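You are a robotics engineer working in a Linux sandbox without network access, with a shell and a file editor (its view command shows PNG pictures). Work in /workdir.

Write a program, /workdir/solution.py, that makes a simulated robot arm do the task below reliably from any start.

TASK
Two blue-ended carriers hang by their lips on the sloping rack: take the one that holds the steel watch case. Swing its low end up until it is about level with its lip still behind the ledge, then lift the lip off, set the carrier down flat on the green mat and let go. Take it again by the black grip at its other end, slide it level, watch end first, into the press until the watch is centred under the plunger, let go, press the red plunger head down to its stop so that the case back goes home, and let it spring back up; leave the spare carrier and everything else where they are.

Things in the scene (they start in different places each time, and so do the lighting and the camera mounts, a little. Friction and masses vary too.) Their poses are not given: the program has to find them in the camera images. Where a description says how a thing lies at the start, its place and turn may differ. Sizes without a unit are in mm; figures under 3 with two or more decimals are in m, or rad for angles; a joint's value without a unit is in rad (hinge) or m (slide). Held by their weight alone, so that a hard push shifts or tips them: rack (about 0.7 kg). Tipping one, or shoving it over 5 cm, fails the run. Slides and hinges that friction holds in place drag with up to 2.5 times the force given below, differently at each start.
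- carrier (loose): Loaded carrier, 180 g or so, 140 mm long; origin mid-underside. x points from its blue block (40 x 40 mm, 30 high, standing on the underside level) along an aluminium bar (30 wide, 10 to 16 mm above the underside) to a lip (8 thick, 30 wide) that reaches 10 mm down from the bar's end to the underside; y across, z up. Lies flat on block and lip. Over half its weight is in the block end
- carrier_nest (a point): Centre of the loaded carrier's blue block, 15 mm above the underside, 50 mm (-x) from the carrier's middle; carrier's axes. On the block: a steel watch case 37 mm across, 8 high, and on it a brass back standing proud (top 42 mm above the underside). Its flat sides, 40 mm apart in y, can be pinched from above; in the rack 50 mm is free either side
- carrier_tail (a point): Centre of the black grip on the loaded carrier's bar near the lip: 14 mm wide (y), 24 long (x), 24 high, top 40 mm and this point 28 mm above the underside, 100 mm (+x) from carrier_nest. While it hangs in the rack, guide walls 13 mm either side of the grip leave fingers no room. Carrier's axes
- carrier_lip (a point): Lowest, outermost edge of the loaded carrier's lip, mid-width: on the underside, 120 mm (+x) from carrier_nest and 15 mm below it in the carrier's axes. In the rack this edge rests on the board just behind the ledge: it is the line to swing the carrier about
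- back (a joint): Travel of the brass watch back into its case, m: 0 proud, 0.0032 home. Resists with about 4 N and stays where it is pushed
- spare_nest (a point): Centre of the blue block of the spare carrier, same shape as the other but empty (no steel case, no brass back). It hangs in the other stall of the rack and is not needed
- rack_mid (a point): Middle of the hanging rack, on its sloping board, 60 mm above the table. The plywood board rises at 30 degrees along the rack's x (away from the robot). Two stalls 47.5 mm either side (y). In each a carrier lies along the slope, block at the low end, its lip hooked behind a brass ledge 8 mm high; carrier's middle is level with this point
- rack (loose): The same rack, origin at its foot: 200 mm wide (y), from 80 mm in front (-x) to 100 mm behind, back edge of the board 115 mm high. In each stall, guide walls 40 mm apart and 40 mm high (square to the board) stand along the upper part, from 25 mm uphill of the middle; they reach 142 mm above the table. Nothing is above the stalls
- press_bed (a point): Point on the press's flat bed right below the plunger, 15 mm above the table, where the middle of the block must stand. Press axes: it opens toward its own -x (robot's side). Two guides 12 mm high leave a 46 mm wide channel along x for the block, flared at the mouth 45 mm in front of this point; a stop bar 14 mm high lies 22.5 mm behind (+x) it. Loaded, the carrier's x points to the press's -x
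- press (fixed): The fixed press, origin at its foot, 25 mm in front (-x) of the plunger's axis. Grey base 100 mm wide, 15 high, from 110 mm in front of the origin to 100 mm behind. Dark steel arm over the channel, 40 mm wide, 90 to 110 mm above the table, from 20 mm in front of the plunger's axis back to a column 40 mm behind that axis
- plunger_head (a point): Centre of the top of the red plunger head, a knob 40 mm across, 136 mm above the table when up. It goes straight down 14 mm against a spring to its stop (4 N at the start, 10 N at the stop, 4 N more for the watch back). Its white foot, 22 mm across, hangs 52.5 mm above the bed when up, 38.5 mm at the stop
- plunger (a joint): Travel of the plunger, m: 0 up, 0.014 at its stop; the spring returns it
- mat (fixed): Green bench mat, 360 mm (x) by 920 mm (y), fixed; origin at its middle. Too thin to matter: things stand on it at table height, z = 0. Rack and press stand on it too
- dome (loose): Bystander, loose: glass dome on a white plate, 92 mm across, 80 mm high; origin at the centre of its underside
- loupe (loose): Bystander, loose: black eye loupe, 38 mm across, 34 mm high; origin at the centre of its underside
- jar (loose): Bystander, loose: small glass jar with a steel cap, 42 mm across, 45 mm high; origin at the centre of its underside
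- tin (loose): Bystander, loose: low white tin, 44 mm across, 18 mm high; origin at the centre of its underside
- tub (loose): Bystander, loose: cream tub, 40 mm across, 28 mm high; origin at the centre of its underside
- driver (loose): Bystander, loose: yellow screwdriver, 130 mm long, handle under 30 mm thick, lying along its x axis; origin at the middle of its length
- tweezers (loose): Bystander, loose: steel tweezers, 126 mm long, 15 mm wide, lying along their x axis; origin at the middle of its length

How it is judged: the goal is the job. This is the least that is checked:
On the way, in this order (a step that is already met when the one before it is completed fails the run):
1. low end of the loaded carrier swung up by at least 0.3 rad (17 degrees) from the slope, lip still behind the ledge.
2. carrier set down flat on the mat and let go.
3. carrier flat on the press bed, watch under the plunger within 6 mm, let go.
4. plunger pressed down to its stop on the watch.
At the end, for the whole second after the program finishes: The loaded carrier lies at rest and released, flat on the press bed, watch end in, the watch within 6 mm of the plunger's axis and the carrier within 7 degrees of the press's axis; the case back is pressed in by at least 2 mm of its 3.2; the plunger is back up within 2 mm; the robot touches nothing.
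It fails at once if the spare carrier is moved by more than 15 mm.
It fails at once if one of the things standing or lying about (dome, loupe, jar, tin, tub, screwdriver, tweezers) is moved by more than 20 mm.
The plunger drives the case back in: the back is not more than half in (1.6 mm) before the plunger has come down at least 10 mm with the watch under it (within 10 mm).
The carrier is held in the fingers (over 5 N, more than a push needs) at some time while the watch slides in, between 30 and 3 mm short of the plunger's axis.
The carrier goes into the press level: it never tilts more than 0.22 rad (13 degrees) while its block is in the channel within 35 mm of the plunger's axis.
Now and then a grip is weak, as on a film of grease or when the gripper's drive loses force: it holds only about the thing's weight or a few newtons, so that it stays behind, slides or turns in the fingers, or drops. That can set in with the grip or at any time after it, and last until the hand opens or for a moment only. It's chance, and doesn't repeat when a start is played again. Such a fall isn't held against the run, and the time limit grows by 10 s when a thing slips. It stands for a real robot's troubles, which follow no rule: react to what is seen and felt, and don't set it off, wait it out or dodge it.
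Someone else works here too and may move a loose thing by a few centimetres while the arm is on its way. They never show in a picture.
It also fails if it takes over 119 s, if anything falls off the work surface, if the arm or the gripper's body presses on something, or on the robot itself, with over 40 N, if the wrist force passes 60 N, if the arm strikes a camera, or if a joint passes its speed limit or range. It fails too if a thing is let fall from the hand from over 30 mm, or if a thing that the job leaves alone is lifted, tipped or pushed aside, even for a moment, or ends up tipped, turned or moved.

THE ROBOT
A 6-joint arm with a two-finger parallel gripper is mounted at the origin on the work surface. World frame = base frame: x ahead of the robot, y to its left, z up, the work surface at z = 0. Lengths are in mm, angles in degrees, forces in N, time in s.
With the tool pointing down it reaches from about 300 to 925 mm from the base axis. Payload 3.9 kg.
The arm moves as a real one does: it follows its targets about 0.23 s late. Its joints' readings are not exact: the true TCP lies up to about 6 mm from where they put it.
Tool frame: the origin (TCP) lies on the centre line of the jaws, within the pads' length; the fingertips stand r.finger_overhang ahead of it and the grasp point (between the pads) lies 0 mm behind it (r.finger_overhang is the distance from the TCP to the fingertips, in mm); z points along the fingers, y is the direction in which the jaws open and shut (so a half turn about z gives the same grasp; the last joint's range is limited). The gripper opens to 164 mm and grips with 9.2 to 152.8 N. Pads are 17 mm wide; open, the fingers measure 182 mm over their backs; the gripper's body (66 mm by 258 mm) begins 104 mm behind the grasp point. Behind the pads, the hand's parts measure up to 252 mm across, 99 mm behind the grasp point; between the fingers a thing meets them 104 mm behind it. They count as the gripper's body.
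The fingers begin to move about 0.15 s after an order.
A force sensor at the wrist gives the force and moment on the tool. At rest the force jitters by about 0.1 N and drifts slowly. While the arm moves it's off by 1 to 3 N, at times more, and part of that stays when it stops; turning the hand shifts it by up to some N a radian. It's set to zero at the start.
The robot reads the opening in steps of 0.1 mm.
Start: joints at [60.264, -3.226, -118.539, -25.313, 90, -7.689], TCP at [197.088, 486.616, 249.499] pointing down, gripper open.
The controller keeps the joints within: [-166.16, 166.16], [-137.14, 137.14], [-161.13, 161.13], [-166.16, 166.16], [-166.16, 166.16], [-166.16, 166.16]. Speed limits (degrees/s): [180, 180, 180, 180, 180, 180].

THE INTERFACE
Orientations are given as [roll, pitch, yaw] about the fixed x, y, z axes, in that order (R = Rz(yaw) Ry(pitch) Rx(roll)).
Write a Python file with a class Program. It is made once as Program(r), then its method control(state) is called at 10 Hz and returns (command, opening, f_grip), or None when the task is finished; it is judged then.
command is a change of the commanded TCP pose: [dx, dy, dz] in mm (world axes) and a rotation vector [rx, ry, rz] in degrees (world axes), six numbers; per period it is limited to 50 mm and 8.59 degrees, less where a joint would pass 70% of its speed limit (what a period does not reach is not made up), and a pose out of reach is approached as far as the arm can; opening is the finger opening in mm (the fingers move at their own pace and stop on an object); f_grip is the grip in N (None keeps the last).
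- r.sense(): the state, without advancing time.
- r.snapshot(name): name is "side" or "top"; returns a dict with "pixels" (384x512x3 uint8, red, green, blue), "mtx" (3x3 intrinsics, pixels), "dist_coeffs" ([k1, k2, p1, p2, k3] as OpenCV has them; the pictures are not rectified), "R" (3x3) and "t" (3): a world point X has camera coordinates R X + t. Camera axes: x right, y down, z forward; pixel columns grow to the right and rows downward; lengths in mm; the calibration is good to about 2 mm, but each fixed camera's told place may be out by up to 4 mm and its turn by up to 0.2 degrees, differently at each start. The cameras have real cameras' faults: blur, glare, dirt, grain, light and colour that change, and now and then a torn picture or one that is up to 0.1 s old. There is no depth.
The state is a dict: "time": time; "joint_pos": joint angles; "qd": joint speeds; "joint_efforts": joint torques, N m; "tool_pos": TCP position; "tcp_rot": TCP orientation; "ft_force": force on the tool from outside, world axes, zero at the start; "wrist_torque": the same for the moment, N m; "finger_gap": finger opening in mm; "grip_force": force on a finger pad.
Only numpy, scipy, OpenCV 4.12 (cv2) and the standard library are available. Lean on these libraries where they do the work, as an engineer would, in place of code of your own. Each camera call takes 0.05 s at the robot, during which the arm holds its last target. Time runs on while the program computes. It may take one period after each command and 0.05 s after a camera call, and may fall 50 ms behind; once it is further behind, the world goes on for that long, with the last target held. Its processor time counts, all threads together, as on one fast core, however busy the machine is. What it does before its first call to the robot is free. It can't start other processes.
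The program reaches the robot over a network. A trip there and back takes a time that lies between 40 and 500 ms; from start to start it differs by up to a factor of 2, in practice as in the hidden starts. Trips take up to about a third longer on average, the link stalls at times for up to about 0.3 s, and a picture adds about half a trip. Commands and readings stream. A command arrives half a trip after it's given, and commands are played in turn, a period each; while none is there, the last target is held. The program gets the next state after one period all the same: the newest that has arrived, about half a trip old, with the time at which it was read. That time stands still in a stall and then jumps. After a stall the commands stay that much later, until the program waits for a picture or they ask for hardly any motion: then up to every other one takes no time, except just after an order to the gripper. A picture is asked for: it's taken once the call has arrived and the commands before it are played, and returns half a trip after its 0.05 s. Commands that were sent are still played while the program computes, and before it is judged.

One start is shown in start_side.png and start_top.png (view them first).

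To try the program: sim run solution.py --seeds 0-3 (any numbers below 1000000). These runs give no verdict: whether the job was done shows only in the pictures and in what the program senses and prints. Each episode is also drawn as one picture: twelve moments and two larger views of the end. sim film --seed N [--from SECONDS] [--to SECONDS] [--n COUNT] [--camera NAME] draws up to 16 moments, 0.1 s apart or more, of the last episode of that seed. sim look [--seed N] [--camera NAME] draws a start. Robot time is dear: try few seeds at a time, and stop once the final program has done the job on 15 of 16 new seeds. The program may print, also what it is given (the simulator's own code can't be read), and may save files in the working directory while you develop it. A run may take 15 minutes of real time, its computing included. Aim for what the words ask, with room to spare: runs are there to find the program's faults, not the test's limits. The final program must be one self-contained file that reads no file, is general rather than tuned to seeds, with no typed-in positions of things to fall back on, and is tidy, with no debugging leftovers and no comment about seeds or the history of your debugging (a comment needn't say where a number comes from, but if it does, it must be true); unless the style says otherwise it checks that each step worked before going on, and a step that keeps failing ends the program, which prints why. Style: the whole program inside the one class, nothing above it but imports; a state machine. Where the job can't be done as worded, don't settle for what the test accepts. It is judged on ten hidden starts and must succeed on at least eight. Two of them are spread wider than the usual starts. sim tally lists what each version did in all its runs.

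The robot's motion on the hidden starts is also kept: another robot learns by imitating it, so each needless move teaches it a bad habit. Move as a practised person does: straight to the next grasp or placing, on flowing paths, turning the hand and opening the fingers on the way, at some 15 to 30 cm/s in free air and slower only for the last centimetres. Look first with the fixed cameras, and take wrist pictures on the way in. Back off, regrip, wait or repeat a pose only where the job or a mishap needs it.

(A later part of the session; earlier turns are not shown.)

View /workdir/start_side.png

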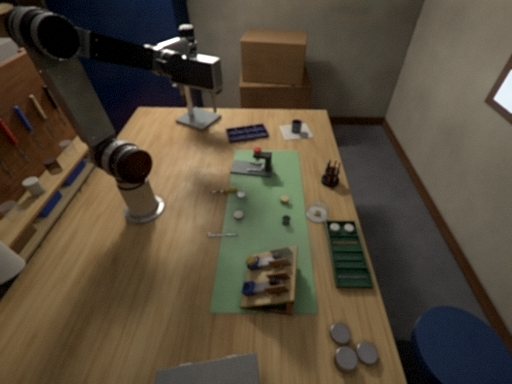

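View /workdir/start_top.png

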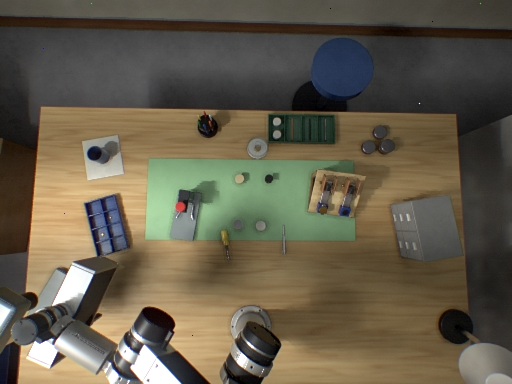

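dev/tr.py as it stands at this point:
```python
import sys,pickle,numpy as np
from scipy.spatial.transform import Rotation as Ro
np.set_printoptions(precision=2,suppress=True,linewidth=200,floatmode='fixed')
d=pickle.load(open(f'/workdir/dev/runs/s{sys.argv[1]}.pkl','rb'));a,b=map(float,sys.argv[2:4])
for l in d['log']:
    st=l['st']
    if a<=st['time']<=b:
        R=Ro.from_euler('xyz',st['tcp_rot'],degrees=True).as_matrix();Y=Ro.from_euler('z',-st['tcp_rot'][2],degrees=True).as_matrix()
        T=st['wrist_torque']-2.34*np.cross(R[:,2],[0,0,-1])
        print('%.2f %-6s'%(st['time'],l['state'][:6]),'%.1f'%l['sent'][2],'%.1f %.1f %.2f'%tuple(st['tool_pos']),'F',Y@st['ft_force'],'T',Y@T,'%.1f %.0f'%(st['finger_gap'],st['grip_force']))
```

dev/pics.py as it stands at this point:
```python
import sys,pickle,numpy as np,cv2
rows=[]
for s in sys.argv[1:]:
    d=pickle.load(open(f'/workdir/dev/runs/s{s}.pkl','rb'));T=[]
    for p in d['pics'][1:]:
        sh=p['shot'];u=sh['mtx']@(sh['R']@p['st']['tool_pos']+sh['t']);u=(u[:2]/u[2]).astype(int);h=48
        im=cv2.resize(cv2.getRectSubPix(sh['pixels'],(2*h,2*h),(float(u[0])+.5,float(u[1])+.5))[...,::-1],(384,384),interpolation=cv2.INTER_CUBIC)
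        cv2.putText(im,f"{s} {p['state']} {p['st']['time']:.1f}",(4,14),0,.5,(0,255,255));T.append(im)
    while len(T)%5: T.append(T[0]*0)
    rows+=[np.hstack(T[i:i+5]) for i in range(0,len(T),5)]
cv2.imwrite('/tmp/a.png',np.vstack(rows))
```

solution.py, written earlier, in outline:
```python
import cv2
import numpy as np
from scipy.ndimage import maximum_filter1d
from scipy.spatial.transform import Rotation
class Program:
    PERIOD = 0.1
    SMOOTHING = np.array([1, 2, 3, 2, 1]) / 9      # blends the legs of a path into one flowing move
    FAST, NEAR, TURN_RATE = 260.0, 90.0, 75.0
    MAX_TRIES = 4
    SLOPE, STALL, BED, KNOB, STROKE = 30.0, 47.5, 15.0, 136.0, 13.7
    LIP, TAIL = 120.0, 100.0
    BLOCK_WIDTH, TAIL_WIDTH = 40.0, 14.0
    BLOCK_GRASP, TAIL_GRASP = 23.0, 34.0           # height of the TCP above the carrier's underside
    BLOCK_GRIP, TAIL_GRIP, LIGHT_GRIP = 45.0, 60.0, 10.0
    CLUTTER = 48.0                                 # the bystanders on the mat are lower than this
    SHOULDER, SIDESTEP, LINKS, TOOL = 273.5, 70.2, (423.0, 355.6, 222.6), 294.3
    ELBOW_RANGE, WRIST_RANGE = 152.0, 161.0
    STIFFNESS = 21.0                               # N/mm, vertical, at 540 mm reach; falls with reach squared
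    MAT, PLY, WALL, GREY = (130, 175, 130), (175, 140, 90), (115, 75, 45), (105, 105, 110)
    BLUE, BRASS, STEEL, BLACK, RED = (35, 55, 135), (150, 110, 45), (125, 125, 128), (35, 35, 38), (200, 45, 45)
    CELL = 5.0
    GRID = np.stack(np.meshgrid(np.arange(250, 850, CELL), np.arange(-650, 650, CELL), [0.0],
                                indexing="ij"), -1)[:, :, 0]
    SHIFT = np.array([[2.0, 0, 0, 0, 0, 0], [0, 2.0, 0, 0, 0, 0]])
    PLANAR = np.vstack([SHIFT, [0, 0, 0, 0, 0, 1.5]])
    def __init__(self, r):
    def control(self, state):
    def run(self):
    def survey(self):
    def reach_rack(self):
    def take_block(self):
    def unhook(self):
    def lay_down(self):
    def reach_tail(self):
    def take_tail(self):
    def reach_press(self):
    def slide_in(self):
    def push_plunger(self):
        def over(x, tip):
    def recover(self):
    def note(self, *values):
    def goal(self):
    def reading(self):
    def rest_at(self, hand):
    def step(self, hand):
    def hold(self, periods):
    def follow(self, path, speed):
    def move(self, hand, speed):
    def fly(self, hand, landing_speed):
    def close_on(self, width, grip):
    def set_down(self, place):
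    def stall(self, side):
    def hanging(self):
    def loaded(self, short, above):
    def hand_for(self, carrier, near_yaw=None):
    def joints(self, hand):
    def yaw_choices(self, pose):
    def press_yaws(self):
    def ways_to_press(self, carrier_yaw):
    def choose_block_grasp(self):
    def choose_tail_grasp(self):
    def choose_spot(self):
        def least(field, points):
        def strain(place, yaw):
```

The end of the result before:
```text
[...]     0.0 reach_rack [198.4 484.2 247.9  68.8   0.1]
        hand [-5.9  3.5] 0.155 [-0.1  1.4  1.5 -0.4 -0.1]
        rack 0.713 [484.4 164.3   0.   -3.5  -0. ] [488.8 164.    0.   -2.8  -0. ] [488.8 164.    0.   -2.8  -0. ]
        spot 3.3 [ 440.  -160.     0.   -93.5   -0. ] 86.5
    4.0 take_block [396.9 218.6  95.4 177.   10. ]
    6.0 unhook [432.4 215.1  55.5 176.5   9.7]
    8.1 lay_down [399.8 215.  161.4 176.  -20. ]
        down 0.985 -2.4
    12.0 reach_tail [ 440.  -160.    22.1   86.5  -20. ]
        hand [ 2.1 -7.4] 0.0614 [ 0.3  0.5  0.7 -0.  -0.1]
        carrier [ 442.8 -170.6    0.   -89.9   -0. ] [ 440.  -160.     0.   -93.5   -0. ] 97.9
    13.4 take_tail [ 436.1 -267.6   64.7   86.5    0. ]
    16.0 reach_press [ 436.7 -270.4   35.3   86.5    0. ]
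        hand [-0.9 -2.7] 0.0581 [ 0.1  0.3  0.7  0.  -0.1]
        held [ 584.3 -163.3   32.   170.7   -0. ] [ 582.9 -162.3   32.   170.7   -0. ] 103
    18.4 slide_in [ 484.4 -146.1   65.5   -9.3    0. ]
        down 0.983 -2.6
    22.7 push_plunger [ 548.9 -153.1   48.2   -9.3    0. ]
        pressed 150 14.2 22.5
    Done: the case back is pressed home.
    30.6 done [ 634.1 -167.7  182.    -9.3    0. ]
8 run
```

```bash
cd /workdir; cat > dev/lib.py <<'E'
import sys,pickle,time;sys.path.insert(0,'/workdir')
from solution import *
np.set_printoptions(precision=1,suppress=True,linewidth=200)
class R:
    finger_overhang=11.
    def sense(s): return s.p['st']
    def snapshot(s,c): return s.p['shot']
P=Program(R())
def load(s): return pickle.load(open(f'/workdir/dev/runs/s{s}.pkl','rb'))
def view(p,bias=True):
    P.r.p=p; P.bias=p['vars']['bias'].copy() if bias else np.zeros(2); v=P.look(p['cam']); v['told']=P.frame(*P.reading()); v['vars']=p['vars']; v['state']=p['state']; v['cam']=p['cam']; return v
E
cat > dev/t7.py <<'E'
from lib import *
D=[[view(p) for p in load(s)['pics']] for s in range(9)]
def hm(L=129,W=33,h1=116,h2=241,cap=8,e=4):
    return P.model([P.box(-W,W,-L,L,h1,h2,P.STEEL)]+[P.box(x-.1,x+.1,-L+cap,L-cap,h1+e,h2,P.BLACK) for x in(-W,W)])
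def run(**k):
    m=hm(**k);c=0
    for d in D:
        for v in d[1:4]: c+=np.log(P.fit(m,v['told'],v,P.SHIFT,behind=d[0],mask='arm')['error'])
    return c
K=dict(L=129,W=33,h1=116,h2=241,cap=8,e=4)
for k,vals in (('L',(124,126,127.5,129,131)),('W',(30,31,32,33,34)),('h2',(232,236,239,241,244)),('h1',(104,110,116,120)),('e',(0,4,8,14)),('cap',(4,6,8,10)),('L',(124,126,127.5,129,131))):
    cs=[run(**{**K,k:x}) for x in vals];K[k]=vals[int(np.argmin(cs))];print(k,K[k],np.array(cs))
for s,d in enumerate(D):
    side=int(d[1]['vars']['side']);m=P.model([p for p in P.rack_parts(side)][:1]+P.carrier_parts(P.stall(-side),False)+[p for p in P.rack_parts(side) if p['colour']==P.WALL])
    r=d[1]['vars']['rack'];a=P.fit(m,r,d[3],P.PLANAR)['pose'];b=P.fit(P.rack_models[side],r,d[0],P.PLANAR)['pose']
    print(s,'rack moved',P.flatten(a,0)-P.flatten(b,0),'press',P.fit(P.press_model,d[1]['vars']['press'],d[1],P.PLANAR)['pose'][:2,3]-d[1]['vars']['press'][:2,3])
E
cd dev; OPENBLAS_NUM_THREADS=1 python3 t7.py; python3 tr.py 2 26.5 33 | cut -c1-75; python3 pics.py 1 3 4 8
```

View /tmp/a.png

```text
L 127.5 [-81.7 -82.3 -82.6 -82.4 -81.3]
W 32 [-82.  -83.2 -83.5 -82.6 -81. ]
h2 241 [-82.4 -83.1 -83.3 -83.5 -83.4]
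h1 116 [-82.8 -83.3 -83.5 -83.3]
e 14 [-83.1 -83.5 -83.7 -83.7]
cap 10 [-83.4 -83.6 -83.7 -83.9]
L 127.5 [-82.9 -83.4 -83.9 -83.6 -82.5]
0 rack moved [ -1.8 -12.5   0.   -3.9   0. ] press [ 0. -0.]
1 rack moved [ 0.1 -0.1  0.   0.1  0. ] press [-0.1  0. ]
2 rack moved [0.8 0.1 0.  0.  0. ] press [0.3 0.1]
3 rack moved [-0.3  0.4  0.   0.5  0. ] press [0. 0.]
4 rack moved [ 0.1 -0.4  0.  -0.1  0. ] press [ 0.6 -0.2]
5 rack moved [-0.3 -0.8  0.  -0.1  0. ] press [-0. -0.]
6 rack moved [ 0.5 -1.2  0.  -0.6  0. ] press [ 0.5 -0.2]
7 rack moved [ 1.1  0.1  0.  -0.3  0. ] press [-0.1  0. ]
8 rack moved [ 1.2 -1.1  0.  -0.8  0. ] press [-0.2  0.1]
26.58 push_p 152.0 484.6 -236.6 163.22 F [-0.01  0.41 -0.31] T [0.02 0.01 0
26.64 push_p 151.0 491.4 -238.5 165.38 F [-0.23  0.11  0.69] T [0.02 0.02 0
26.74 push_p 150.0 502.7 -241.7 167.23 F [-0.03  0.12  0.54] T [0.01 0.07 0
26.86 push_p 149.0 513.8 -244.7 166.73 F [-0.26  0.38  0.29] T [0.01 0.08 0
26.96 push_p 148.0 520.2 -246.3 164.46 F [ 0.17  0.25 -0.53] T [0.01 0.06 0
27.07 push_p 147.0 525.2 -247.6 161.11 F [-0.08 -0.40 -0.19] T [ 0.02  0.07
27.20 push_p 146.0 528.0 -248.3 157.70 F [-0.34 -0.08 -0.62] T [0.02 0.05 0
27.29 push_p 145.0 529.0 -248.7 155.80 F [ 0.30  0.05 -0.43] T [0.01 0.03 0
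27.32 push_p 144.0 529.4 -248.8 155.32 F [ 0.34 -0.15 -0.12] T [ 0.02  0.02
27.43 push_p 143.0 530.2 -249.2 154.26 F [0.50 0.19 0.34] T [0.03 0.05 0.00
27.47 push_p 142.0 530.4 -249.3 153.75 F [0.17 0.28 0.07] T [ 0.03  0.02 -0
27.57 push_p 141.0 530.1 -249.1 152.19 F [ 0.04  0.32 -0.23] T [ 0.01  0.01
27.78 push_p 139.9 529.9 -249.0 149.65 F [ 1.05 -0.34  3.29] T [-0.09 -0.25
27.78 push_p 138.7 529.9 -249.0 149.65 F [ 1.05 -0.34  3.29] T [-0.09 -0.25
27.88 push_p 137.5 530.0 -249.0 148.73 F [ 2.45 -0.29  3.89] T [-0.13 -0.53
28.10 push_p 136.5 530.0 -249.0 146.55 F [ 1.93 -0.58  4.74] T [-0.08 -0.45
28.20 push_p 135.8 530.0 -249.0 145.49 F [ 1.80 -0.45  5.31] T [-0.09 -0.42
28.30 push_p 135.6 530.0 -249.0 144.54 F [ 1.93 -0.30  5.64] T [-0.10 -0.43
28.36 push_p 135.5 530.0 -249.0 143.97 F [ 2.02 -0.42  6.07] T [-0.11 -0.48
28.45 push_p 135.5 530.0 -249.0 143.06 F [ 2.14 -0.72  6.17] T [-0.13 -0.58
28.47 push_p 135.4 530.0 -249.0 142.90 F [ 2.11 -0.51  6.13] T [-0.14 -0.58
28.57 push_p 135.4 530.0 -249.0 141.89 F [ 2.38 -0.55  6.73] T [-0.17 -0.67
28.78 push_p 135.3 530.0 -249.0 139.50 F [ 3.06 -0.95  8.03] T [-0.24 -0.87
28.88 push_p 135.3 530.2 -249.1 138.66 F [ 8.12 -2.47 14.14] T [-0.63 -2.23
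28.94 push_p 135.2 530.1 -249.1 138.14 F [ 7.94 -2.36 14.14] T [-0.61 -2.14
29.00 push_p 135.1 530.1 -249.1 137.74 F [ 7.80 -2.25 14.26] T [-0.60 -2.14
29.10 push_p 135.1 530.2 -249.1 137.29 F [ 7.84 -2.11 14.29] T [-0.62 -2.16
29.27 push_p 135.0 530.1 -249.1 136.86 F [ 8.15 -2.04 14.35] T [-0.62 -2.20
29.38 push_p 135.0 530.1 -249.1 136.72 F [ 8.31 -2.05 14.49] T [-0.63 -2.22
29.44 push_p 134.9 530.1 -249.1 136.68 F [ 8.32 -2.13 14.72] T [-0.63 -2.22
29.52 push_p 134.9 530.1 -249.1 136.60 F [ 8.41 -2.10 14.63] T [-0.64 -2.22
29.64 push_p 134.8 530.1 -249.1 136.52 F [ 8.41 -2.10 14.67] T [-0.64 -2.23
29.74 push_p 134.7 530.2 -249.1 136.51 F [ 8.48 -2.16 14.67] T [-0.65 -2.24
29.89 push_p 134.7 530.1 -249.1 136.43 F [ 8.58 -2.00 14.67] T [-0.65 -2.24
29.93 push_p 134.6 530.2 -249.1 136.43 F [ 8.61 -2.03 14.57] T [-0.65 -2.25
30.02 push_p 134.6 530.1 -249.1 136.37 F [ 8.58 -1.93 14.67] T [-0.64 -2.25
30.18 push_p 134.5 530.1 -249.1 136.28 F [ 8.64 -2.23 14.79] T [-0.64 -2.26
30.29 push_p 134.5 530.1 -249.1 136.19 F [ 8.61 -2.17 14.76] T [-0.65 -2.27
30.39 push_p 134.4 530.2 -249.1 136.12 F [ 8.63 -2.24 14.88] T [-0.65 -2.27
30.50 push_p 134.4 530.2 -249.1 136.08 F [ 8.60 -2.09 14.83] T [-0.65 -2.28
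30.60 push_p 134.3 530.2 -249.1 136.03 F [ 8.64 -2.22 14.83] T [-0.66 -2.28
30.63 push_p 134.2 530.2 -249.1 136.03 F [ 8.84 -2.08 14.85] T [-0.66 -2.28
30.63 push_p 134.2 530.2 -249.1 136.03 F [ 8.84 -2.08 14.85] T [-0.66 -2.28
30.88 push_p 134.1 530.2 -249.1 135.88 F [ 8.70 -2.15 14.93] T [-0.65 -2.29
30.99 push_p 134.1 530.1 -249.1 135.75 F [ 8.63 -2.00 14.82] T [-0.66 -2.30
31.09 push_p 134.0 530.1 -249.1 135.74 F [ 8.66 -2.06 14.92] T [-0.65 -2.30
31.18 push_p 134.0 530.2 -249.1 135.72 F [ 8.71 -2.01 14.91] T [-0.66 -2.31
31.26 push_p 133.9 530.1 -249.1 135.70 F [ 8.65 -2.11 14.93] T [-0.66 -2.30
31.34 push_p 133.8 530.1 -249.1 135.61 F [ 9.23 -2.26 15.89] T [-0.72 -2.48
31.48 push_p 133.8 530.2 -249.1 135.62 F [10.43 -2.09 17.10] T [-0.65 -2.80
31.58 push_p 133.7 530.2 -249.1 135.62 F [11.23 -2.17 18.19] T [-0.66 -3.01
31.69 push_p 133.7 530.2 -249.1 135.62 F [12.05 -2.41 19.21] T [-0.72 -3.22
31.79 push_p 133.6 530.2 -249.1 135.62 F [12.71 -2.52 20.14] T [-0.76 -3.42
31.89 push_p 133.6 530.3 -249.1 135.64 F [13.33 -2.76 21.00] T [-0.80 -3.62
31.95 push_p 133.5 530.3 -249.1 135.61 F [13.85 -2.78 21.56] T [-0.82 -3.74
32.05 push_p 134.0 530.2 -249.1 135.60 F [14.58 -2.97 22.44] T [-0.86 -3.94
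32.19 push_p 135.6 530.3 -249.1 135.59 F [15.41 -3.37 23.70] T [-0.96 -4.20
32.28 push_p 138.6 530.3 -249.1 135.59 F [16.07 -3.51 24.63] T [-1.00 -4.37
32.38 push_p 142.8 530.3 -249.2 135.60 F [16.88 -3.73 25.56] T [-1.05 -4.58
32.48 push_p 148.0 530.3 -249.1 135.59 F [17.53 -3.85 26.48] T [-1.10 -4.76
32.58 push_p 154.4 530.3 -249.1 135.59 F [18.30 -3.89 27.48] T [-1.16 -4.97
32.67 push_p 162.6 530.4 -249.1 135.59 F [18.91 -4.10 28.25] T [-1.20 -5.13
32.79 push_p 170.9 530.3 -249.1 135.58 F [18.92 -4.17 28.28] T [-1.20 -5.15
32.89 push_p 177.6 530.3 -249.1 135.59 F [15.64 -3.18 25.57] T [-0.93 -4.19
32.95 push_p 180.9 530.1 -249.0 135.70 F [ 3.45  0.17 11.25] T [ 0.03 -0.77
```

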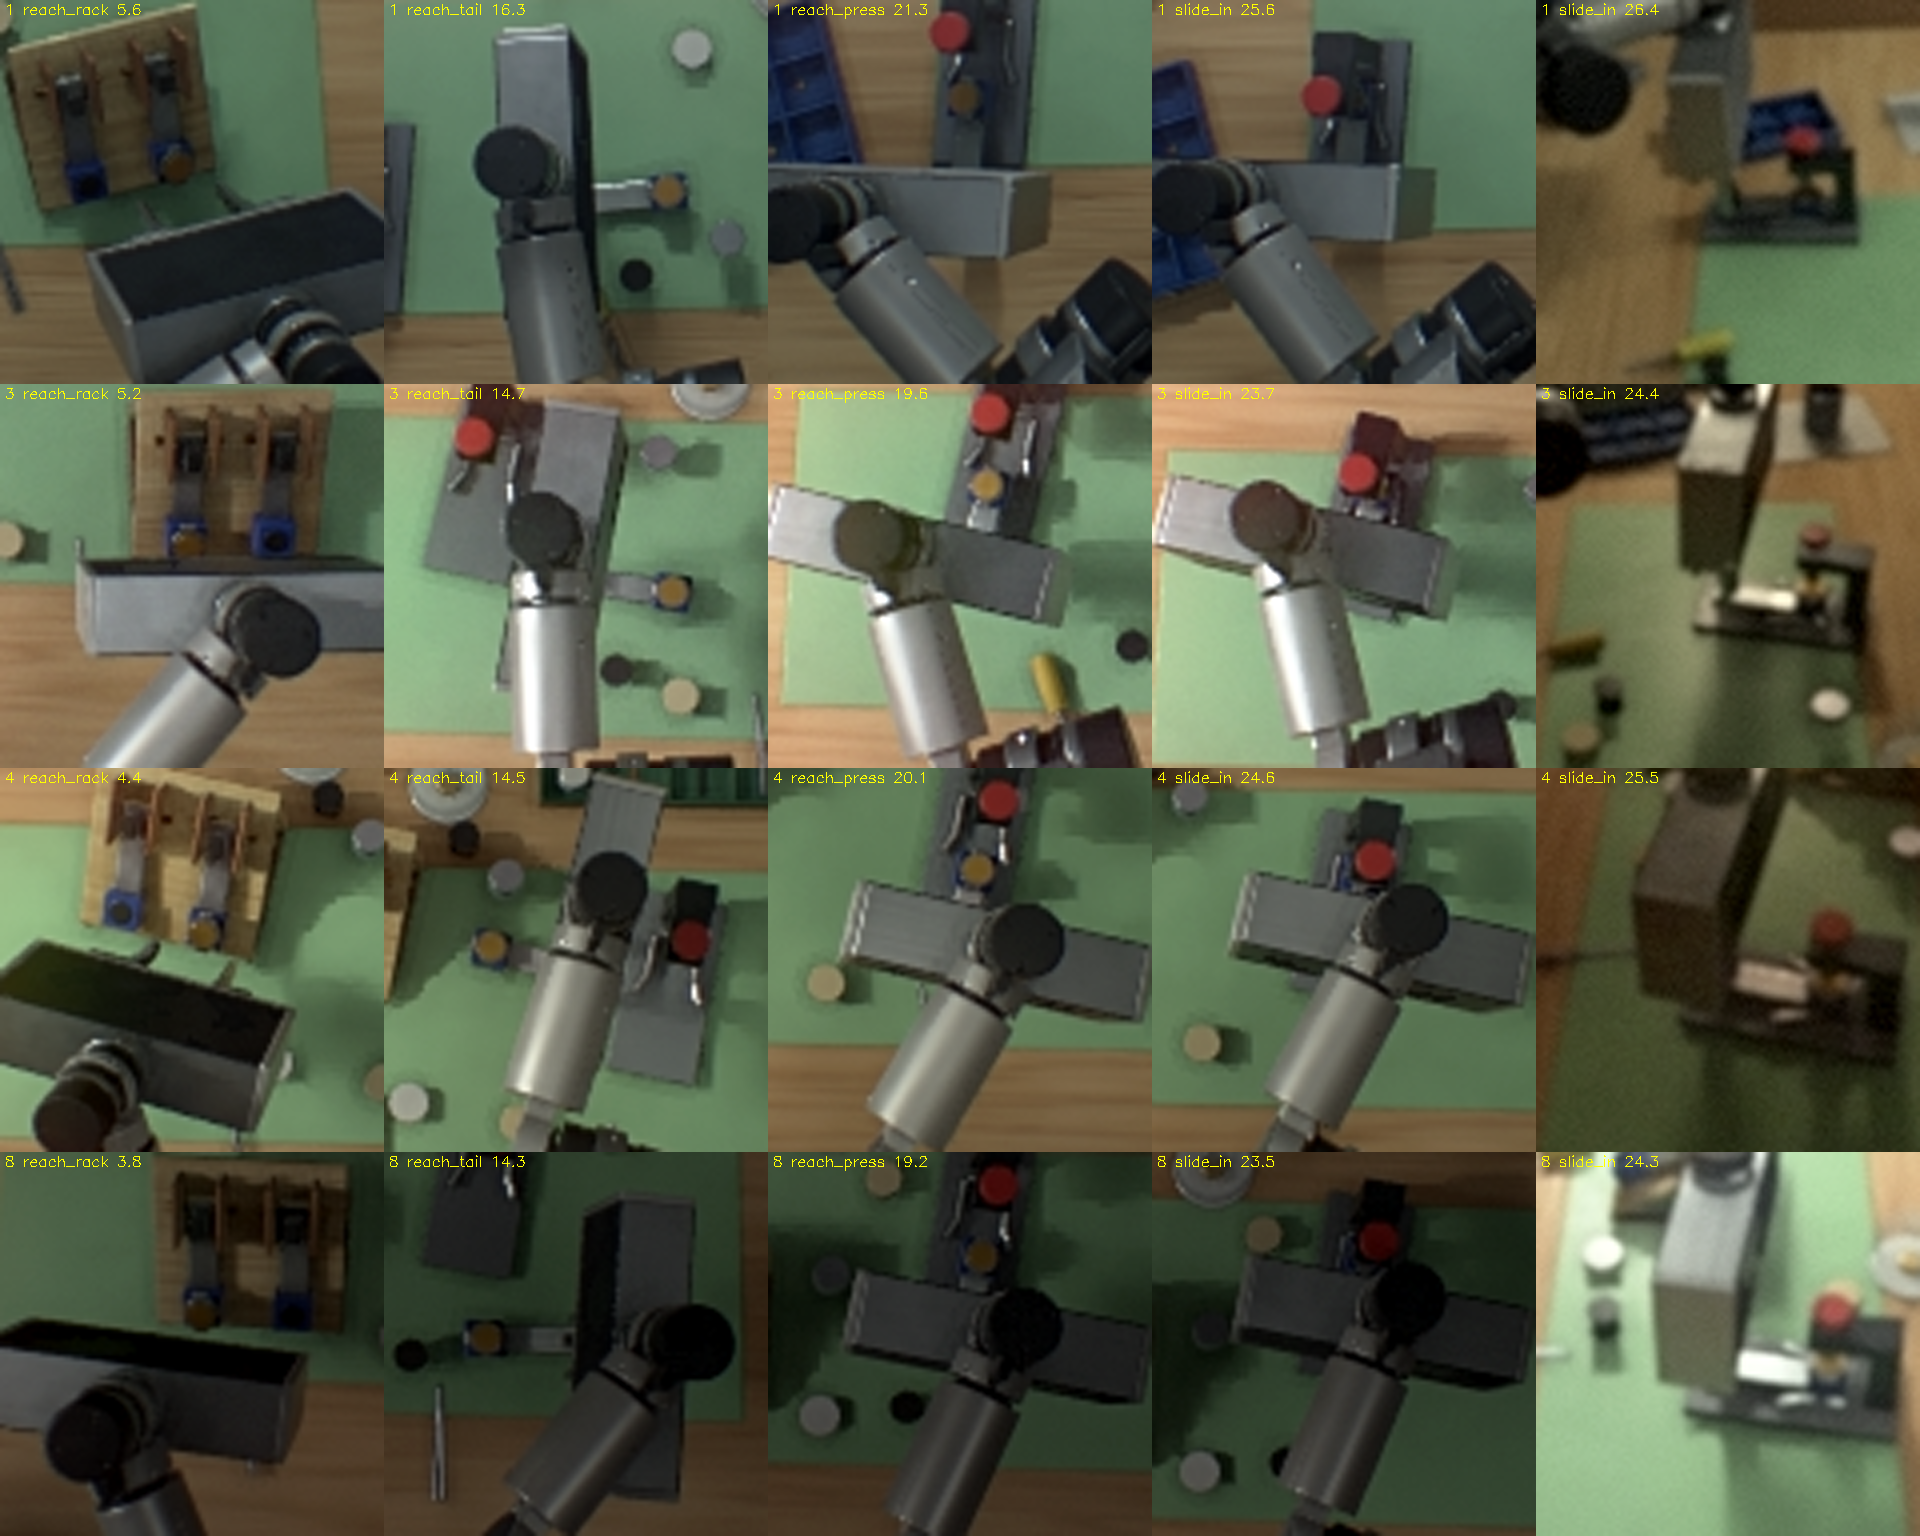

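```bash
cd /workdir/dev; cat > t8.py <<'E'
from lib import *
np.set_printoptions(precision=3)
def feats(s):
    L=load(s)['log'];_,i=np.unique([l['st']['time'] for l in L],return_index=True);L=[L[k] for k in i]
    t=np.array([l['st']['time'] for l in L]);H=np.array([P.frame(*l['st']['tool_pos'],*l['st']['tcp_rot'][::-1])@P.frame(roll=180) for l in L])
    T=np.array([l['st']['wrist_torque'] for l in L]);c=H[:,:3,3]+H[:,:3,2]*150
    v=np.diff(c,axis=0)/np.diff(t)[:,None];a=np.zeros_like(c);a[1:-1]=np.diff(v,axis=0)/((t[2:]-t[:-2])/2)[:,None]
    ok=np.r_[False,(np.diff(t)[1:]<.2)&(np.diff(t)[:-1]<.2)&(np.diff(t)[1:]>.04)&(np.diff(t)[:-1]>.04),False]
    return L,t,H,T,a/1000,ok
X=[];Y=[];S=[];M=[]
for s in range(1,9):
    L,t,H,T,a,ok=feats(s);R0=H[0,:3,:3]
    for k,l in enumerate(L):
        z=l['st']['tool_pos'][2];gap=l['st']['finger_gap'];R=H[k,:3,:3]
        kind=0 if gap>45 and l['state'] in('reach_rack','reach_tail','take_tail','take_block') else 1 if l['state']=='lay_down' and z>45 and t[k]>t[[x['state'] for x in L].index('lay_down')]+.5 else 2 if l['state'] in('reach_press','slide_in') and z>56 else -1
        if kind<0 or not ok[k]: continue
        g=np.array([0,0,-1.]); f=[np.cross(R[:,2],g),np.cross(R[:,2],-a[k])]+[np.cross(R[:,i],g)-np.cross(R0[:,i],g) for i in(0,1)]
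        cx=(H[k]@np.linalg.inv(load(s)['pics'][2 if kind==1 else 3]['vars']['grasp']))[:3,0] if False else None
        X.append(np.array(f).T);Y.append(T[k]);S.append(s);M.append((kind,R,t[k]))
X=np.array(X);Y=np.array(Y);S=np.array(S);K=np.array([m[0] for m in M]);Rr=np.array([m[1] for m in M]);tt=np.array([m[2] for m in M])
w=np.linalg.lstsq(X[K==0].reshape(-1,4),Y[K==0].ravel(),rcond=None)[0];print(w)
res=np.einsum('nij,ni->nj',Rr,Y-X@w)
for s in range(1,9):
    ws=np.linalg.lstsq(X[(K==0)&(S==s)].reshape(-1,4),Y[(K==0)&(S==s)].ravel(),rcond=None)[0]
    print(s,ws,*[f'| {res[(K==k)&(S==s),1].mean():.3f} {res[(K==k)&(S==s),1].std():.3f}' for k in(0,1,2)])
for s in(1,3,4,6):
    for k in (1,2): print(s,k,(res[(K==k)&(S==s),1]*100).round().astype(int))
E
OPENBLAS_NUM_THREADS=1 python3 t8.py
```

```text
[-2.415 -0.25  -0.019 -0.006]
1 [-2.352 -0.248 -0.012  0.028] | 0.004 0.008 | -0.000 0.022 | -0.132 0.015
2 [-2.45  -0.281 -0.012 -0.012] | 0.007 0.012 | -0.082 0.020 | -0.109 0.016
3 [-2.406 -0.243 -0.018  0.   ] | 0.006 0.022 | -0.184 0.023 | -0.140 0.011
4 [-2.572 -0.256  0.049 -0.04 ] | 0.007 0.016 | -0.007 0.025 | 0.120 0.013
5 [-2.484 -0.245 -0.041 -0.029] | -0.015 0.028 | 0.012 0.030 | -0.157 0.024
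6 [-2.449 -0.253 -0.03  -0.004] | 0.000 0.014 | 0.050 0.025 | -0.163 0.016
7 [-2.421 -0.262 -0.017 -0.001] | 0.002 0.011 | 0.063 0.041 | 0.170 0.015
8 [-2.482 -0.29   0.005 -0.002] | 0.012 0.019 | 0.151 0.019 | 0.141 0.010
1 1 [ 3 -2  1  4  5  3  3  0  0  1  0 -4  0  1 -1  0 -2 -1 -3 -2 -2 -1 -1]
1 2 [-13 -11 -11 -10 -16 -11 -13 -14 -13 -12 -13 -14 -14 -15 -14 -13 -14 -13 -13 -11 -16 -15 -13]
3 1 [-20 -18 -16 -14 -18 -16 -14 -19 -18 -18 -19 -19 -18 -19 -20 -22 -23]
3 2 [-13 -11 -12 -15 -14 -15 -14 -14 -13 -15 -13 -15 -13 -14 -14 -15 -15 -15 -15 -14 -13 -14 -15]
4 1 [ 4  6  3  1 -2 -2  2 -2 -1 -1 -2 -2 -1 -2 -1 -3 -2 -4]
4 2 [11 11 11 11 12 10 11 11 10 12 11 12 11 13 13 13 12 13 12 13 13 14 15 14 13]
6 1 [ 6  1  6 10 10  9  7  6  5  4  2  6  7  4  4  3  2  3  3  5  2  4]
6 2 [-14 -12 -17 -17 -17 -17 -17 -18 -18 -19 -18 -16 -16 -14 -16 -16 -17 -17]
```

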